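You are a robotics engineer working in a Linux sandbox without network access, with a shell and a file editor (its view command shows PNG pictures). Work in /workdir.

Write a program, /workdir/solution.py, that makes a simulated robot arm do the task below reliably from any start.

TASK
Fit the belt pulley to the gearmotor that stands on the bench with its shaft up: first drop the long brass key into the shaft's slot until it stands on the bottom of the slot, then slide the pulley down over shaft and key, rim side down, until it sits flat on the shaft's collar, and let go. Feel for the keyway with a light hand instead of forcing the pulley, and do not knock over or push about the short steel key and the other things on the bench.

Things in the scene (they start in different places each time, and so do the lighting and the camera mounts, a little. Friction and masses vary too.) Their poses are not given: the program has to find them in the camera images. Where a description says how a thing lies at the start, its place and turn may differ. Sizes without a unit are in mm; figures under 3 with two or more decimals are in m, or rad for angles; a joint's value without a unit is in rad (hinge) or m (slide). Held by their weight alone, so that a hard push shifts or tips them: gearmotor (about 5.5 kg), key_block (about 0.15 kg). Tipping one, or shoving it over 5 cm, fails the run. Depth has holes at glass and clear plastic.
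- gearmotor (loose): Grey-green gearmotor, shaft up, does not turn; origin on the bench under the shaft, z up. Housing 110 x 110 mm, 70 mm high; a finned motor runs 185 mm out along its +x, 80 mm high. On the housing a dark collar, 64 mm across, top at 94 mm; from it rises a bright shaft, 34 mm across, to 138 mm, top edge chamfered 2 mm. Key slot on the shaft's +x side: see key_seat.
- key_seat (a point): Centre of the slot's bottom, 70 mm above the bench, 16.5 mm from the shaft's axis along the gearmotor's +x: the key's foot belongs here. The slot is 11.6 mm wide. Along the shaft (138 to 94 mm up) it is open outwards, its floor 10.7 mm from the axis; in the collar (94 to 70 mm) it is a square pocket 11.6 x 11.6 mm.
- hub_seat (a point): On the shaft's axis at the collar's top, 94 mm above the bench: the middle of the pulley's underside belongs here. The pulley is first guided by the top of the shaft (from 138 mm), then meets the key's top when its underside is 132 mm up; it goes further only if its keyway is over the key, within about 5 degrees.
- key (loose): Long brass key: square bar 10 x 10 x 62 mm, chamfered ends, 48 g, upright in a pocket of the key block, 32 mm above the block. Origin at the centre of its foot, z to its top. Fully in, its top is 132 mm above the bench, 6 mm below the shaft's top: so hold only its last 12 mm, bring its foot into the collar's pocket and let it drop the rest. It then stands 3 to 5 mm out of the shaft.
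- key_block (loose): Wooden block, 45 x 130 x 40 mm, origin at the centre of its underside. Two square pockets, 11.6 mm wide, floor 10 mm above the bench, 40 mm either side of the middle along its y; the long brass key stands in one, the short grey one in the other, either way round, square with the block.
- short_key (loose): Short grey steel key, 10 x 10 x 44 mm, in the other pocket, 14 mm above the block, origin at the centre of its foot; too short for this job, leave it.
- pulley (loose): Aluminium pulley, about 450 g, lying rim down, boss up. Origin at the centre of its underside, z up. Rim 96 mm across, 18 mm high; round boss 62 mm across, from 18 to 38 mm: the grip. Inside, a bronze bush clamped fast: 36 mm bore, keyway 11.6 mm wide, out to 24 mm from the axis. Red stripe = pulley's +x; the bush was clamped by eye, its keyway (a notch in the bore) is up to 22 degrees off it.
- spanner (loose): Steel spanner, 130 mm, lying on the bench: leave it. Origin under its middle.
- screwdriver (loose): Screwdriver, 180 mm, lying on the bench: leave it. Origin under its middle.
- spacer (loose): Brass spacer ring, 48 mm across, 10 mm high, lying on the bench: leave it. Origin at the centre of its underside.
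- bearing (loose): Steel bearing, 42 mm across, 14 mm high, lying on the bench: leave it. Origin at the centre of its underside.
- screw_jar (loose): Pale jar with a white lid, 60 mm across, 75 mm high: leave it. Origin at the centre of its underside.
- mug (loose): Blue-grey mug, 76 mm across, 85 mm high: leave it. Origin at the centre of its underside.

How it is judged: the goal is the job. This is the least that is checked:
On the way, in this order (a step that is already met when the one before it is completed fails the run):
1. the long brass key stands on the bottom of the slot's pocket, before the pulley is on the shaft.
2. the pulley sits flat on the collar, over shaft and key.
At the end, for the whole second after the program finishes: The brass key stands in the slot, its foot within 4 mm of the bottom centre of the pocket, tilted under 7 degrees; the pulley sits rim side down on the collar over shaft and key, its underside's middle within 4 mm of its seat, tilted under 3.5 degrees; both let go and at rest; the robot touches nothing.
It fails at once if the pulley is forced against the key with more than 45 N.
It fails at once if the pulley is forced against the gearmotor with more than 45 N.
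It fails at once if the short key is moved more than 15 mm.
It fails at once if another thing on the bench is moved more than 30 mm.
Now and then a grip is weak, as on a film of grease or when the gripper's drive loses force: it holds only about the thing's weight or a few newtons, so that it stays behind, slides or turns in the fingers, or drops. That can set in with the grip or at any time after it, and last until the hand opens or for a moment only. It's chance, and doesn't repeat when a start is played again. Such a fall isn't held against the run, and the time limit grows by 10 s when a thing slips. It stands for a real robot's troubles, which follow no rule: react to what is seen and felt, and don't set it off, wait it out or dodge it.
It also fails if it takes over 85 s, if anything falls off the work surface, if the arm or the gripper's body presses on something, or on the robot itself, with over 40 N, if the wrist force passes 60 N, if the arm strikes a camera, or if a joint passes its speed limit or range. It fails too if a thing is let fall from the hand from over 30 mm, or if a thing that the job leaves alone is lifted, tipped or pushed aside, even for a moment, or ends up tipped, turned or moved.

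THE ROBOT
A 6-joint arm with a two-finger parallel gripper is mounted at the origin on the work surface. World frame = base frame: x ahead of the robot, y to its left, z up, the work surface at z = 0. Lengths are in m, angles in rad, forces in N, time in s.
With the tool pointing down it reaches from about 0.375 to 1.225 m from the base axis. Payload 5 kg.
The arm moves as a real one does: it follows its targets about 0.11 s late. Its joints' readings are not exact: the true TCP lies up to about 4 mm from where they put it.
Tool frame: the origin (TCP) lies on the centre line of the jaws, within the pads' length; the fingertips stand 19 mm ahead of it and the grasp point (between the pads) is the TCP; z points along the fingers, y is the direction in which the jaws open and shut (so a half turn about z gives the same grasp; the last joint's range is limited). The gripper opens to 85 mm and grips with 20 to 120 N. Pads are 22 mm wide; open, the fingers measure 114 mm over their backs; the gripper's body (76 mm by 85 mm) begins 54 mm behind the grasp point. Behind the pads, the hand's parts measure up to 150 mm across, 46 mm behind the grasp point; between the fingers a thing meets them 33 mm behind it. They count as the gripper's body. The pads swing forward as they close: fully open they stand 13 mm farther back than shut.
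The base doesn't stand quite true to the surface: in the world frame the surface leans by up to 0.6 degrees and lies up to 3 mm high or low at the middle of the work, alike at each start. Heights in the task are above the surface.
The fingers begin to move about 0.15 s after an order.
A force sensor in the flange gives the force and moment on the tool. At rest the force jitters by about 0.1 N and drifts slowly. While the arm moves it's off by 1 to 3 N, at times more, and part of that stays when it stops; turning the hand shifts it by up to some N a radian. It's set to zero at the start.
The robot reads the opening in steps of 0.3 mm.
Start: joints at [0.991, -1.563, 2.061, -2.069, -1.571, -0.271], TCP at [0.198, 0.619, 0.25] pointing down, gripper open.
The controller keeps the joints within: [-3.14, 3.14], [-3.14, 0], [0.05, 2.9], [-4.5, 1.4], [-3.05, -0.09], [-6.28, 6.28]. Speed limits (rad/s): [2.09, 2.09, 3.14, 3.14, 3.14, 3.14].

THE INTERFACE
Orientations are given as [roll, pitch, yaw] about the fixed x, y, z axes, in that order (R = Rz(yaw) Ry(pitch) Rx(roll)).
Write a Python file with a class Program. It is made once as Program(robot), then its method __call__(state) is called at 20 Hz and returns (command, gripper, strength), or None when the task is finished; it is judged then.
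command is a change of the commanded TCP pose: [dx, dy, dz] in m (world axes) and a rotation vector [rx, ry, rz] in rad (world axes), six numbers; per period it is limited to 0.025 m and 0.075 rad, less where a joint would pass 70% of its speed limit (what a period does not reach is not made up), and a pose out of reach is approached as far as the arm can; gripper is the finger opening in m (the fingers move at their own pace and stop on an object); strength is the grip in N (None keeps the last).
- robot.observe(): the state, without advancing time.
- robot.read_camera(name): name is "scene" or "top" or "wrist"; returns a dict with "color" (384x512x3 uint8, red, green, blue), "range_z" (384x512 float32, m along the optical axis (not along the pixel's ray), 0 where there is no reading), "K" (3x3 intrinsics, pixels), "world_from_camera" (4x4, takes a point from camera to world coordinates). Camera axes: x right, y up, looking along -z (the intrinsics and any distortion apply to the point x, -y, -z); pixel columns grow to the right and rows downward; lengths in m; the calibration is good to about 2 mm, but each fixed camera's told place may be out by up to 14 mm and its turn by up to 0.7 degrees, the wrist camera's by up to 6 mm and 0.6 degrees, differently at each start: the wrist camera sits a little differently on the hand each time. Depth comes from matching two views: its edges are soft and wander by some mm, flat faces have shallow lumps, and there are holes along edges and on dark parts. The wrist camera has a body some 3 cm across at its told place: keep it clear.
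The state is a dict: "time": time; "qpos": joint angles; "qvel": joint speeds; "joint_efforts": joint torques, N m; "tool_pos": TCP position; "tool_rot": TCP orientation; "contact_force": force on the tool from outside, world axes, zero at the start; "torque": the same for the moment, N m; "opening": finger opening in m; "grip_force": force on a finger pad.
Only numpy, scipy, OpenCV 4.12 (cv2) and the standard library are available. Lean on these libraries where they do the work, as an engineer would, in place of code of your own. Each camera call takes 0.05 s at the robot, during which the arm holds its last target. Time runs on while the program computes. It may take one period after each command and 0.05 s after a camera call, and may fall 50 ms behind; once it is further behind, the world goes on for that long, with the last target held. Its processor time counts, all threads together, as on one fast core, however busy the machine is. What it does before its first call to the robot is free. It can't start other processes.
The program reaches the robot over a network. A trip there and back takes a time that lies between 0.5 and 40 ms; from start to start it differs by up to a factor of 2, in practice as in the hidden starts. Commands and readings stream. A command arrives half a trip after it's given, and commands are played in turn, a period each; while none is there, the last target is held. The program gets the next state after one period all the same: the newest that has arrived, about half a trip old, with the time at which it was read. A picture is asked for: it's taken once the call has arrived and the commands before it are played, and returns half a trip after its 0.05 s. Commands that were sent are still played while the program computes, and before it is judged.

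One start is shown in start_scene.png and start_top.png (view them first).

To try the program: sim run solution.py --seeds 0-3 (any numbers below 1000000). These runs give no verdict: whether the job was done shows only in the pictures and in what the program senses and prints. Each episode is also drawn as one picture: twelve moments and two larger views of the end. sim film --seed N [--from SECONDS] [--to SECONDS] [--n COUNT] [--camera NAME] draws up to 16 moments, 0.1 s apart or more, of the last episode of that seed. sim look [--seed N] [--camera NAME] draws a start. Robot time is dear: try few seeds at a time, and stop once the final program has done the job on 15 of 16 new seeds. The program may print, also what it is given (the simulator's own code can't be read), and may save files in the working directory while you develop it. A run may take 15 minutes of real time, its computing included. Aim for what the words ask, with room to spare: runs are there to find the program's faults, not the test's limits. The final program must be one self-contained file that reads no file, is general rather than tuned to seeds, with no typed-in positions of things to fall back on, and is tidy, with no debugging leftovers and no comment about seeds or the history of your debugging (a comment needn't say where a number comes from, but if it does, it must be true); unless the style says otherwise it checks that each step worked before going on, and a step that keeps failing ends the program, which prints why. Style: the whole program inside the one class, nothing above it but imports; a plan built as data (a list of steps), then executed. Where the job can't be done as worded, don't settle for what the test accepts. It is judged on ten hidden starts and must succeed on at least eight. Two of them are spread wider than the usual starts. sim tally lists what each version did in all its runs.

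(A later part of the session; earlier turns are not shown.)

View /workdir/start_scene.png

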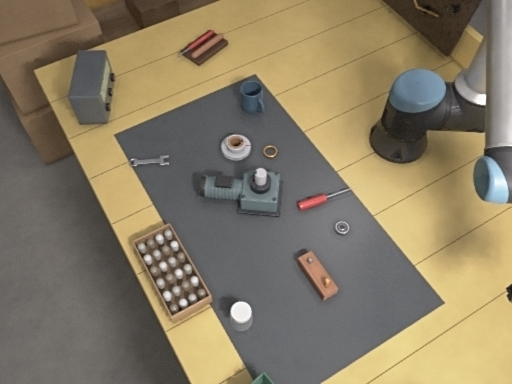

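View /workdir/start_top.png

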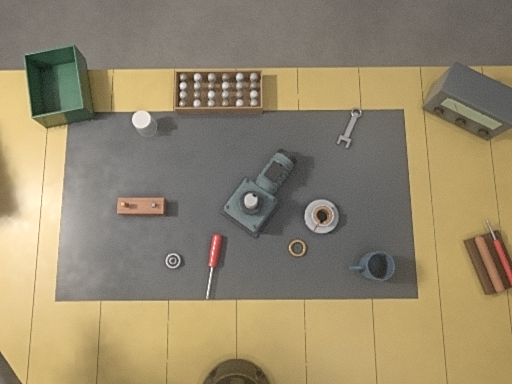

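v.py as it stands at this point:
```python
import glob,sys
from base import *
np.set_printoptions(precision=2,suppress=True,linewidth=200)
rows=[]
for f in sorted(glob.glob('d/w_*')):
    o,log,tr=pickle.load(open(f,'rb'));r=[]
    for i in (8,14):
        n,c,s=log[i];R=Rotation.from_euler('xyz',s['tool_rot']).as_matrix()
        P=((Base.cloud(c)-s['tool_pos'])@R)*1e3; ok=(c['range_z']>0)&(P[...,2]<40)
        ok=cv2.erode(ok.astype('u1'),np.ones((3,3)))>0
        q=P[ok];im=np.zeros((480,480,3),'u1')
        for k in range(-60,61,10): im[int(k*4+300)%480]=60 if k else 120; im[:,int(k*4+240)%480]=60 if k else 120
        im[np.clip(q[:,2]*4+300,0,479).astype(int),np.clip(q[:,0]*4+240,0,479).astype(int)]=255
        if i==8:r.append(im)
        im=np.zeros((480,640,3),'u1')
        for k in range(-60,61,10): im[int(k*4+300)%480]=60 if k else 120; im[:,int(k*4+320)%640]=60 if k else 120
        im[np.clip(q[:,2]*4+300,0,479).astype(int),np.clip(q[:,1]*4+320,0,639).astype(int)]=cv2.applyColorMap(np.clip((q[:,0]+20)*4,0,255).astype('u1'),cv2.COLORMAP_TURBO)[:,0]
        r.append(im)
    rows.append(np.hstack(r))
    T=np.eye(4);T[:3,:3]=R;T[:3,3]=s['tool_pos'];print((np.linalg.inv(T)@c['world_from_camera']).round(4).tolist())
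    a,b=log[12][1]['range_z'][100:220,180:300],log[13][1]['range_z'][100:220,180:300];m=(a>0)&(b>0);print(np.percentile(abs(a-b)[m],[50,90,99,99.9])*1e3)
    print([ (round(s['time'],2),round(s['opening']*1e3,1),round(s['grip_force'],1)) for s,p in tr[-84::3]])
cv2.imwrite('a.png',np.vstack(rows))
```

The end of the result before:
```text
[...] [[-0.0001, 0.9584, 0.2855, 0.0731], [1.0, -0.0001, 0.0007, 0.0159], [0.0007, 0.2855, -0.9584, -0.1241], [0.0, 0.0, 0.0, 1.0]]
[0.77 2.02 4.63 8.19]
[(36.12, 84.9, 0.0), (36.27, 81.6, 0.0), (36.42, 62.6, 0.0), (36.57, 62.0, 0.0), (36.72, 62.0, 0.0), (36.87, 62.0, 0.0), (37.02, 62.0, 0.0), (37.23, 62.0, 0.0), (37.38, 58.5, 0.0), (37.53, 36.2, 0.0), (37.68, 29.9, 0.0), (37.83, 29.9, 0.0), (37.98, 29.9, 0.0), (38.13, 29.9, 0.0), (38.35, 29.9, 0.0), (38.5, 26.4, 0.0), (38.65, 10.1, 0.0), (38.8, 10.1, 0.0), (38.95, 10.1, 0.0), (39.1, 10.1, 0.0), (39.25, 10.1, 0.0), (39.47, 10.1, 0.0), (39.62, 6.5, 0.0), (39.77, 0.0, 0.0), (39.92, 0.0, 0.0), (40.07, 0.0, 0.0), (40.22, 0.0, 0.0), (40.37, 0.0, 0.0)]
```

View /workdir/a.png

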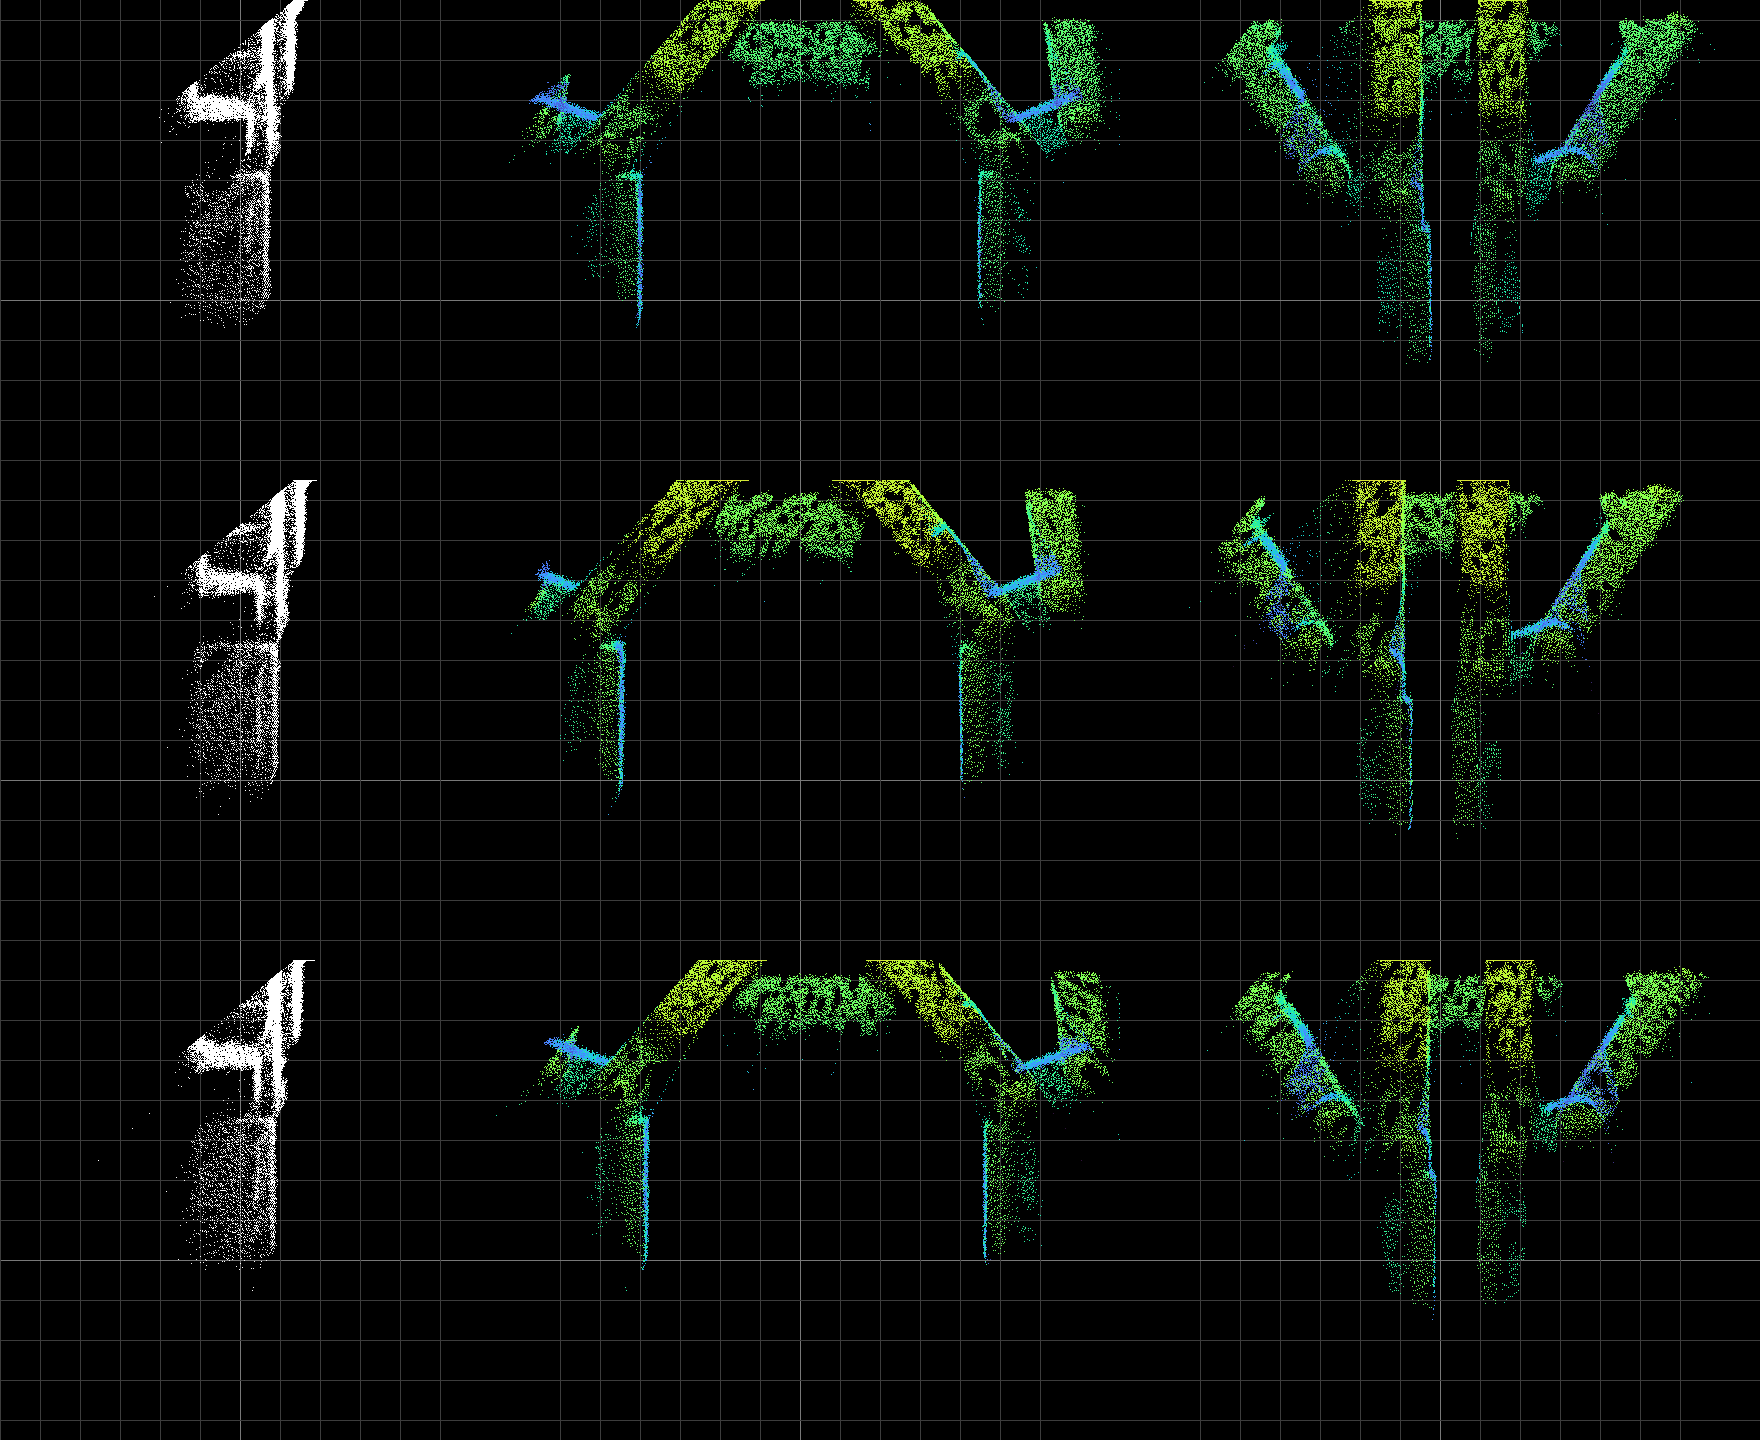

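```bash
cd /workdir; cat > core.py <<'E'
import cv2
import numpy as np
from scipy import ndimage
from scipy.optimize import least_squares
from scipy.spatial.transform import Rotation


class Program:
    SHAFT_TOP, SHAFT_R, COLLAR_TOP, COLLAR_R = 0.138, 0.017, 0.094, 0.032
    HOUSING_TOP, HOUSING_HALF = 0.070, 0.055
    SEAT_X, SEAT_Z, SLOT_HALF = 0.0165, 0.070, 0.0058
    KEY_LENGTH, KEY_HALF = 0.062, 0.005
    BLOCK_TOP, BLOCK_HALF, POCKET_Y, POCKET_FLOOR = 0.040, (0.0225, 0.065), 0.040, 0.010
    RIM_TOP, RIM_R, BOSS_TOP, BOSS_R = 0.018, 0.048, 0.038, 0.031
    BUSH_R, BORE_R, KEYWAY_R = 0.0265, 0.018, 0.024

    # ------------------------------------------------------------ geometry

    @staticmethod
    def pose(xyz=(0, 0, 0), rotvec=(0, 0, 0)):
        T = np.eye(4)
        T[:3, :3] = Rotation.from_rotvec(rotvec).as_matrix()
        T[:3, 3] = xyz
        return T

    @staticmethod
    def apply(T, points):
        return np.asarray(points) @ T[:3, :3].T + T[:3, 3]

    @staticmethod
    def yaw_of(T):
        return np.arctan2(T[1, 0], T[0, 0])

    @staticmethod
    def wrap(angle, period=2 * np.pi):
        return (angle + period / 2) % period - period / 2

    def shift(self, frame, x=0.0, y=0.0, z=0.0, yaw=0.0):
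        return frame @ self.pose((x, y, z), (0, 0, yaw))

    def over(self, frame, x=0.0, y=0.0, z=0.0, yaw=0.0):
        """The tool pose that points down at a place in the frame."""
        return self.shift(frame, x, y, z, yaw) @ np.diag([1.0, -1, -1, 1])

    # ------------------------------------------------------------ image tools

    def cloud(self, shot, frame=np.eye(4)):
        """Each pixel's point in the frame, NaN where there is no reading."""
        K, z = shot["K"], shot["range_z"]
        z = np.where(z > 0, z, np.nan)
        v, u = np.ogrid[:z.shape[0], :z.shape[1]]
        right, up = np.float32((u - K[0, 2]) / K[0, 0]), np.float32((K[1, 2] - v) / K[1, 1])
        T = np.linalg.inv(frame) @ shot["world_from_camera"]
        return cv2.transform(cv2.merge([right * z, up * z, -z]), T[:3])

    def project(self, shot, frame, points):
        p = self.apply(np.linalg.inv(shot["world_from_camera"]) @ frame, points)
        p = (p * [1, -1, -1]) @ shot["K"].T
        return p[..., :2] / p[..., 2:]

    def on_bench(self, shot, frame):
        """The frame, set down on the bench as the shot shows it."""
        p = self.cloud(shot)[::4, ::4].reshape(-1, 3)
        p = p[np.abs(p[:, 2]) < 0.04]
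        A = np.c_[p[:, :2] - frame[:2, 3], np.ones(len(p))]
        plane = np.array([0, 0, np.percentile(p[:, 2], 40)])
        for band in (0.012, 0.006, 0.004, 0.003):
            near = np.abs(p[:, 2] - A @ plane) < band
            plane = np.linalg.lstsq(A[near], p[near, 2], rcond=None)[0]
        level = self.pose((*frame[:2, 3], plane[2]), (plane[1], -plane[0], 0))
        return self.shift(level, yaw=self.yaw_of(frame))

    @staticmethod
    def blob(mask):
        """The mask's largest connected patch, rid of specks and thin fringes."""
        kernel = np.ones((3, 3), np.uint8)
        solid = cv2.morphologyEx(mask.astype(np.uint8), cv2.MORPH_CLOSE, kernel)
        solid = cv2.morphologyEx(solid, cv2.MORPH_OPEN, kernel)
        count, labels, stats, _ = cv2.connectedComponentsWithStats(solid)
        if count < 2:
            return np.zeros_like(mask)
        return mask & (labels == 1 + np.argmax(stats[1:, cv2.CC_STAT_AREA]))

    @staticmethod
    def line(a, b):
        """A straight edge as 1 mm pieces, each a pair of points."""
        p = np.linspace(a, b, int(np.linalg.norm(np.subtract(b, a)) / 0.001) + 2)
        return np.stack([p[:-1], p[1:]], 1)

    @staticmethod
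    def arc(radius, z, start=0.0, stop=2 * np.pi):
        """A round edge as 1 mm pieces, each a pair of points."""
        a = np.linspace(start, stop, int(radius * (stop - start) / 0.001) + 2)
        p = np.c_[radius * np.cos(a), radius * np.sin(a), np.full(len(a), z)]
        return np.stack([p[:-1], p[1:]], 1)

    def fit_edges(self, shot, frame, edges, lightness=1.0, reach=(4, 2.5, 1.5)):
        """Slide and turn the frame in its plane until its edges lie on the picture's.

        Returns the frame and the share of the edges that found a match.
        """
        edges = np.concatenate(edges)
        middles = edges.mean(1)
        lab = cv2.cvtColor(shot["color"], cv2.COLOR_RGB2Lab) * np.float32([lightness, 2, 2])
        lab = cv2.GaussianBlur(lab, (0, 0), 0.7)

        def moved(q):
            return self.shift(frame, q[0] / 1000, q[1] / 1000, 0, np.radians(q[2]))

        q = np.zeros(3)
        for pixels in reach:
            ends = self.project(shot, moved(q), edges)
            centre, normal = ends.mean(1), (ends[:, 1] - ends[:, 0])[:, ::-1] * [1, -1]
            normal /= np.linalg.norm(normal, axis=1, keepdims=True)
            steps = np.arange(-pixels, pixels + 0.01, 0.125)
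            grid = centre[:, None] + steps[:, None] * normal[:, None]
            ahead, behind = (cv2.remap(lab, np.float32(grid + s * normal[:, None]), None, cv2.INTER_CUBIC)
                             for s in (0.75, -0.75))
            contrast = np.linalg.norm(ahead - behind, axis=2) * (1 - 0.3 * (steps / 4) ** 2)
            best = contrast.argmax(1)
            found = centre + steps[best, None] * normal
            weight = np.minimum(contrast.max(1) / 20, 1) * (best > 0) * (best < len(steps) - 1)

            def misfit(q):
                return ((self.project(shot, moved(q), middles) - found) * normal).sum(1)

            q = least_squares(lambda q: np.r_[weight * misfit(q), 0.05 * q], q, loss="cauchy",
                              f_scale=0.5, method="dogbox", ftol=1e-4, max_nfev=15).x
        return moved(q), np.mean((np.abs(misfit(q)) < 1) & (weight > 0.3))

    # ------------------------------------------------------------ finding things

    def locate_motor(self, shot, guess):
        """The gearmotor's frame from a wrist picture, or None."""
        frame = self.on_bench(shot, guess)
        p = self.cloud(shot, frame)
        r = np.hypot(p[..., 0], p[..., 1])
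        top = p[self.blob((np.abs(p[..., 2] - self.SHAFT_TOP) < 0.004) & (r < 0.07))]
        if len(top) < 300:
            return None
        x, y, z = np.median(top, axis=0)
        frame = self.shift(frame, x + 0.001, y, z - self.SHAFT_TOP)

        p = self.cloud(shot, frame)
        r = np.hypot(p[..., 0], p[..., 1])
        lid = p[self.blob((np.abs(p[..., 2] - self.HOUSING_TOP) < 0.003) & (r < 0.08)
                          & ((p[..., 0] < 0.04) | (np.abs(p[..., 1]) > 0.035)))]
        if len(lid) < 1000:
            return None
        frame = self.shift(frame, yaw=self.wrap(np.radians(cv2.minAreaRect(lid[:, :2] * 1000)[2]), np.pi / 2))

        eye = (np.linalg.inv(frame) @ shot["world_from_camera"])[:3, 3]
        side = np.arctan2(eye[1], eye[0])
        half, floor, wall = self.SLOT_HALF, self.SEAT_X - self.SLOT_HALF, self.SEAT_X + self.SLOT_HALF
        edges = [self.arc(self.SHAFT_R, self.SHAFT_TOP - 0.002, side + 1.5, side + 2 * np.pi - 1.5)]
        edges += [self.arc(self.COLLAR_R, self.COLLAR_TOP, side + a - 0.3, side + a + 0.3) for a in (-1.7, 1.7)]
        if abs(side) < 0.5:
            lip = np.sqrt(self.SHAFT_R ** 2 - half ** 2)
            edges += [self.line((floor, -0.005, self.SHAFT_TOP), (floor, 0.005, self.SHAFT_TOP)),
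                      self.line((wall, -0.005, self.COLLAR_TOP), (wall, 0.005, self.COLLAR_TOP))]
            edges += [self.line((lip, y, 0.100), (lip, y, 0.132)) for y in (-half, half)]
        fitted, share = self.fit_edges(shot, frame, edges)
        self.dyaw=np.degrees(self.yaw_of(fitted)-self.yaw_of(frame))
        frame[:3, 3] = fitted[:3, 3]
        return frame if share > 0.4 else None

    def locate_block(self, shot, guess):
        """The key block's frame from a wrist picture, or None."""
        frame = self.on_bench(shot, guess)
        p = self.cloud(shot, frame)
        top = p[self.blob((np.abs(p[..., 2] - self.BLOCK_TOP) < 0.003) & (np.hypot(p[..., 0], p[..., 1]) < 0.11))]
        if len(top) < 500:
            return None
        (x, y), size, angle = cv2.minAreaRect(top[:, :2] * 1000)
        if np.abs(np.sort(size) / 2000 - self.BLOCK_HALF).max() > 0.005:
            return None
        yaw = self.wrap(np.radians(angle + 90 * (size[0] > size[1])), np.pi)
        frame = self.shift(frame, x / 1000, y / 1000, np.median(top[:, 2]) - self.BLOCK_TOP, yaw)
        a, b = self.BLOCK_HALF
        corners = [(x, y, self.BLOCK_TOP) for x, y in ((a, b), (-a, b), (-a, -b), (a, -b))]
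        frame, share = self.fit_edges(shot, frame, [self.line(corners[i - 1], corners[i]) for i in range(4)], 0.5)
        return frame if share > 0.4 else None

    def locate_pulley(self, shot, frame):
        """The pulley's frame, x along its keyway, or None. The frame given is a rough guess."""
        p = self.cloud(shot, frame)
        near = (np.abs(p[..., 2] - self.BOSS_TOP) < 0.003) & (np.hypot(p[..., 0], p[..., 1]) < 0.07)
        top = p[self.blob(near)]
        if len(top) < 500:
            return None
        (x, y), radius = cv2.minEnclosingCircle(top[:, :2] * 1000)
        frame = self.shift(frame, x / 1000, y / 1000, np.median(top[:, 2]) - self.BOSS_TOP)
        frame, share = self.fit_edges(shot, frame, [self.arc(self.BUSH_R, self.BOSS_TOP)], 0.0, (6, 3))
        angles = np.radians(np.arange(360))
        ring = np.stack([np.c_[r * np.cos(angles), r * np.sin(angles), np.full(360, self.BOSS_TOP)]
                         for r in (0.020, 0.021, 0.022)])
        height = cv2.remap(self.cloud(shot, frame)[..., 2], np.float32(self.project(shot, frame, ring)),
                           None, cv2.INTER_NEAREST)
        sunk = ndimage.gaussian_filter1d(np.mean(~(height > self.BOSS_TOP - 0.002), axis=0), 10, mode="wrap")
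        if share < 0.5 or sunk.max() < 0.4:
            return None
        frame = self.shift(frame, yaw=angles[sunk.argmax()])
        z = self.BOSS_TOP
        edges = [self.arc(self.BUSH_R, z)]
        edges += [self.line((0.018, y, z), (0.0235, y, z)) for y in (-self.SLOT_HALF, self.SLOT_HALF)]
        f=self.fit_edges(shot, frame, edges)[0]
        self.dyaw=np.degrees(self.yaw_of(f)-self.yaw_of(frame))
        return f
E
cat > v.py <<'E'
import glob,sys,pickle,time
from core import *
np.set_printoptions(precision=2,suppress=True,linewidth=200)
ims=[]
class D(Program):
    dyaw=0
    def fit_edges(s,shot,frame,edges,*a):
        f,sh=super().fit_edges(shot,frame,edges,*a);s.sh=sh;s.mv=(np.linalg.inv(frame)@f)[:2,3]*1e3
        uv=s.project(shot,f,np.concatenate(edges).mean(1));u,v=((uv.min(0)+uv.max(0))/2).astype(int);h=int(np.ptp(uv,axis=0).max()/2+8);k=240/h
        im=cv2.resize(shot['color'][v-h:v+h,u-h:u+h,::-1],(480,480),interpolation=cv2.INTER_CUBIC)
        for x in uv: cv2.circle(im,tuple(np.round((x-[u-h,v-h]+.5)*k-.5).astype(int)),1,(0,255,0),-1)
        s.im=im;return f,sh
s=D()
for f in sorted(glob.glob('d/w_*')):
    o,log,tr=pickle.load(open(f,'rb'))
    def tool(st): return s.pose(st['tool_pos'],Rotation.from_euler('xyz',st['tool_rot']).as_rotvec())
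    G={n:s.pose((*o[n][:2],0),(0,0,o[n][2])) for n in o}
    fr=[(tool(st),s.shift(s.locate_motor(c,G[n]),z=.138)) for n,c,st in log[5:7]]
    def res(q):
        C=s.pose((q[0],q[1],0),(q[2],q[3],0));a,b=[T@C@np.linalg.inv(T)@F for T,F in fr];return (a-b)[:2,2:].ravel()
    q=least_squares(res,np.zeros(4),method='lm').x;C=s.pose((q[0],q[1],0),(q[2],q[3],0));print('cal',q*1e3)
    for i,(n,c,st) in enumerate(log[:12]):
        T=tool(st);c=dict(c,world_from_camera=T@C@np.linalg.inv(T)@c['world_from_camera']);t=time.time()
        F=getattr(s,'locate_'+n)(c,s.on_bench(c,G[n]));t=time.time()-t
        p=s.cloud(c,T).reshape(-1,3)*1e3;x,y,z=p.T
        pad=(abs(x)<7)&(z>-25)&(z<-3);link=(abs(x)<5)&(abs(abs(y)-61)<4)&(abs(z+48)<10)
        print(n,F[:3,3]*1e3,np.degrees(s.yaw_of(F)).round(2),F[:2,2]*1e3,'sh',round(s.sh,2),s.mv,round(s.dyaw,2),round(t,3),'| fy %.2f fx %.2f fz %.2f %.2f'%((np.median(y[pad&(abs(y-42.5)<3)])+np.median(y[pad&(abs(y+42.5)<3)]))/2,np.median(x[(abs(abs(y)-46)<1.5)&(z>-25)&(z<-5)]),np.median((z+.37*(abs(y)-61))[link&(y>0)]),np.median((z+.37*(abs(y)-61))[link&(y<0)])))
        if i in(1,5,6,9):ims.append(s.im)
cv2.imwrite('a.png',np.vstack([np.hstack(ims[i:i+4]) for i in range(0,12,4)]))
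E
python3 v.py
```

View /workdir/a.png

```text
cal [ 4.28 -2.71  3.89 -0.12]
block [596.78 276.72   1.  ] -2.16 [5.91 1.85] sh 1.0 [0.52 0.09] 1.92 0.021 | fy -0.27 fx 10.78 fz -48.79 -48.52
block [597.91 276.54   1.07] -1.82 [6.53 0.97] sh 0.89 [ 0.07 -0.42] 1.92 0.031 | fy -0.25 fx 10.81 fz -48.75 -48.45
block [597.22 276.16   1.08] -2.07 [6.62 1.08] sh 0.91 [ 0.15 -0.18] 1.92 0.023 | fy -0.31 fx 10.81 fz -48.72 -48.47
block [597.55 275.86   1.07] -2.0 [5.97 0.54] sh 0.95 [-0.07 -0.98] 1.92 0.021 | fy -0.23 fx 10.84 fz -48.76 -48.35
motor [513.17  13.51   1.57] -19.53 [ 3.91 -2.21] sh 0.92 [-1.05 -0.17] -0.95 0.022 | fy -0.31 fx 10.82 fz -48.81 -48.41
motor [512.99  13.27   1.67] -20.56 [ 4.1 -2.1] sh 0.87 [-2.15  0.22] 0.84 0.026 | fy -0.22 fx 10.75 fz -48.79 -48.45
motor [513.    13.27   1.66] -20.44 [ 4.1 -2.1] sh 0.9 [-0.59 -2.08] 1.98 0.02 | fy -0.27 fx 10.89 fz -48.75 -48.42
motor [513.39  12.99   1.63] -20.48 [ 4.15 -2.37] sh 0.94 [0.06 1.76] 0.08 0.024 | fy -0.27 fx 10.80 fz -48.80 -48.48
pulley [ 573.53 -242.32    2.36] -31.48 [ 1.76 -4.76] sh 0.64 [-0.91  1.12] -1.44 0.027 | fy -0.24 fx 10.82 fz -48.79 -48.48
pulley [ 573.36 -245.08    2.48] -26.68 [ 2.29 -3.6 ] sh 0.56 [-0.68 -0.57] 0.35 0.033 | fy -0.27 fx 10.83 fz -48.77 -48.44
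pulley [ 573.13 -245.15    2.49] -26.42 [ 1.99 -3.28] sh 0.62 [-0.6  -0.52] -1.3 0.041 | fy -0.28 fx 10.73 fz -48.81 -48.42
pulley [ 573.72 -245.54    2.51] -25.9 [ 1.95 -3.89] sh 0.73 [-0.33 -0.58] 4.09 0.03 | fy -0.27 fx 10.77 fz -48.74 -48.43
cal [ 2.05  2.48 -3.25  2.33]
block [412.09 353.68   3.05] 172.91 [5.26 4.08] sh 0.92 [0.46 0.4 ] -7.84 0.021 | fy 0.17 fx 10.81 fz -50.68 -50.63
block [413.38 353.59   2.7 ] 172.77 [5.73 3.93] sh 0.84 [-0.05 -0.03] -7.84 0.019 | fy 0.17 fx 10.82 fz -50.67 -50.68
block [413.62 353.81   2.69] 172.64 [5.69 3.8 ] sh 0.99 [ 0.41 -0.45] -7.84 0.023 | fy 0.15 fx 10.70 fz -50.63 -50.67
block [413.07 353.68   2.69] 172.97 [4.53 3.13] sh 0.66 [0.51 1.01] -7.84 0.023 | fy 0.18 fx 10.72 fz -50.65 -50.70
motor [566.45 151.46   3.51] 54.26 [ 5.05 -0.16] sh 0.95 [-1.06  0.88] 0.29 0.022 | fy 0.18 fx 10.73 fz -50.68 -50.60
motor [566.72 150.91   3.34] 54.31 [ 5.73 -0.03] sh 0.9 [-1.96 -0.11] 0.57 0.02 | fy 0.13 fx 10.74 fz -50.70 -50.59
motor [566.72 150.92   3.33] 53.41 [ 5.73 -0.03] sh 0.99 [-1.04 -2.15] -7.78 0.02 | fy 0.15 fx 10.76 fz -50.67 -50.62
motor [566.51 151.07   3.38] 54.12 [ 5.36 -0.44] sh 0.86 [0.19 1.93] -0.15 0.026 | fy 0.18 fx 10.78 fz -50.63 -50.64
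pulley [ 435.72 -335.33    4.91] 176.3 [-0.68 -5.64] sh 0.68 [-0.75  0.27] 0.32 0.025 | fy 0.22 fx 10.84 fz -50.65 -50.66
pulley [ 435.72 -336.83    4.61] 174.8 [-0.38 -5.13] sh 0.69 [-0.43  0.49] -0.19 0.027 | fy 0.10 fx 10.86 fz -50.69 -50.73
pulley [ 436.12 -336.19    4.63] 176.37 [ 0.18 -3.65] sh 0.61 [-0.7   0.02] 3.35 0.029 | fy 0.12 fx 10.68 fz -50.62 -50.65
pulley [ 435.61 -336.6     4.61] 175.03 [-1.02 -3.83] sh 0.66 [-0.49  0.4 ] -2.99 0.033 | fy 0.19 fx 10.77 fz -50.68 -50.68
cal [  2.76  -3.63 -10.15   2.42]
block [498.65 232.5    5.53] 1.31 [5.15 1.86] sh 1.0 [ 0.19 -0.2 ] 0.06 0.019 | fy 0.12 fx 10.90 fz -52.03 -52.03
block [499.6  232.25   4.81] 1.4 [6.17 1.42] sh 0.95 [ 0.43 -0.21] 0.06 0.021 | fy 0.12 fx 10.90 fz -52.02 -51.94
block [499.24 234.48   4.83] 1.53 [5.19 0.45] sh 0.89 [-0.01  2.06] 0.06 0.022 | fy 0.07 fx 10.89 fz -52.04 -51.97
block [498.93 231.99   4.86] 1.55 [6.91 0.88] sh 0.91 [ 0.09 -1.15] 0.06 0.02 | fy 0.06 fx 10.78 fz -52.03 -51.99
motor [623.83 -62.68   6.09] -53.69 [ 3.64 -1.64] sh 0.98 [-1.05 -0.06] -0.82 0.018 | fy 0.13 fx 10.89 fz -52.01 -51.99
motor [624.14 -62.91   5.77] -53.36 [ 4.21 -1.93] sh 0.86 [-1.7   0.01] -0.51 0.018 | fy 0.09 fx 10.83 fz -52.02 -51.99
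motor [624.13 -62.9    5.73] -53.61 [ 4.21 -1.93] sh 0.88 [-0.01 -2.14] 0.06 0.018 | fy 0.16 fx 10.87 fz -52.02 -51.93
motor [623.6  -62.56   5.76] -53.5 [ 5.23 -2.96] sh 0.89 [-0.18  1.54] 0.66 0.018 | fy 0.15 fx 10.84 fz -51.98 -52.03
pulley [ 513.53 -391.67    7.35] 168.51 [-0.21 -5.13] sh 0.73 [-0.63  0.14] 1.59 0.024 | fy 0.14 fx 10.87 fz -51.98 -51.93
pulley [ 513.47 -393.05    6.58] 167.52 [-0.4  -5.87] sh 0.73 [-0.34  0.48] -2.47 0.028 | fy 0.12 fx 10.87 fz -51.95 -51.95
pulley [ 513.67 -392.47    6.61] 168.98 [-0.53 -4.73] sh 0.68 [-0.58  0.18] 1.99 0.029 | fy 0.13 fx 10.90 fz -52.03 -51.98
pulley [ 513.22 -392.95    6.62] 168.24 [ 1.12 -6.63] sh 0.66 [-0.4   0.34] -1.74 0.028 | fy 0.08 fx 10.79 fz -52.00 -51.97
```

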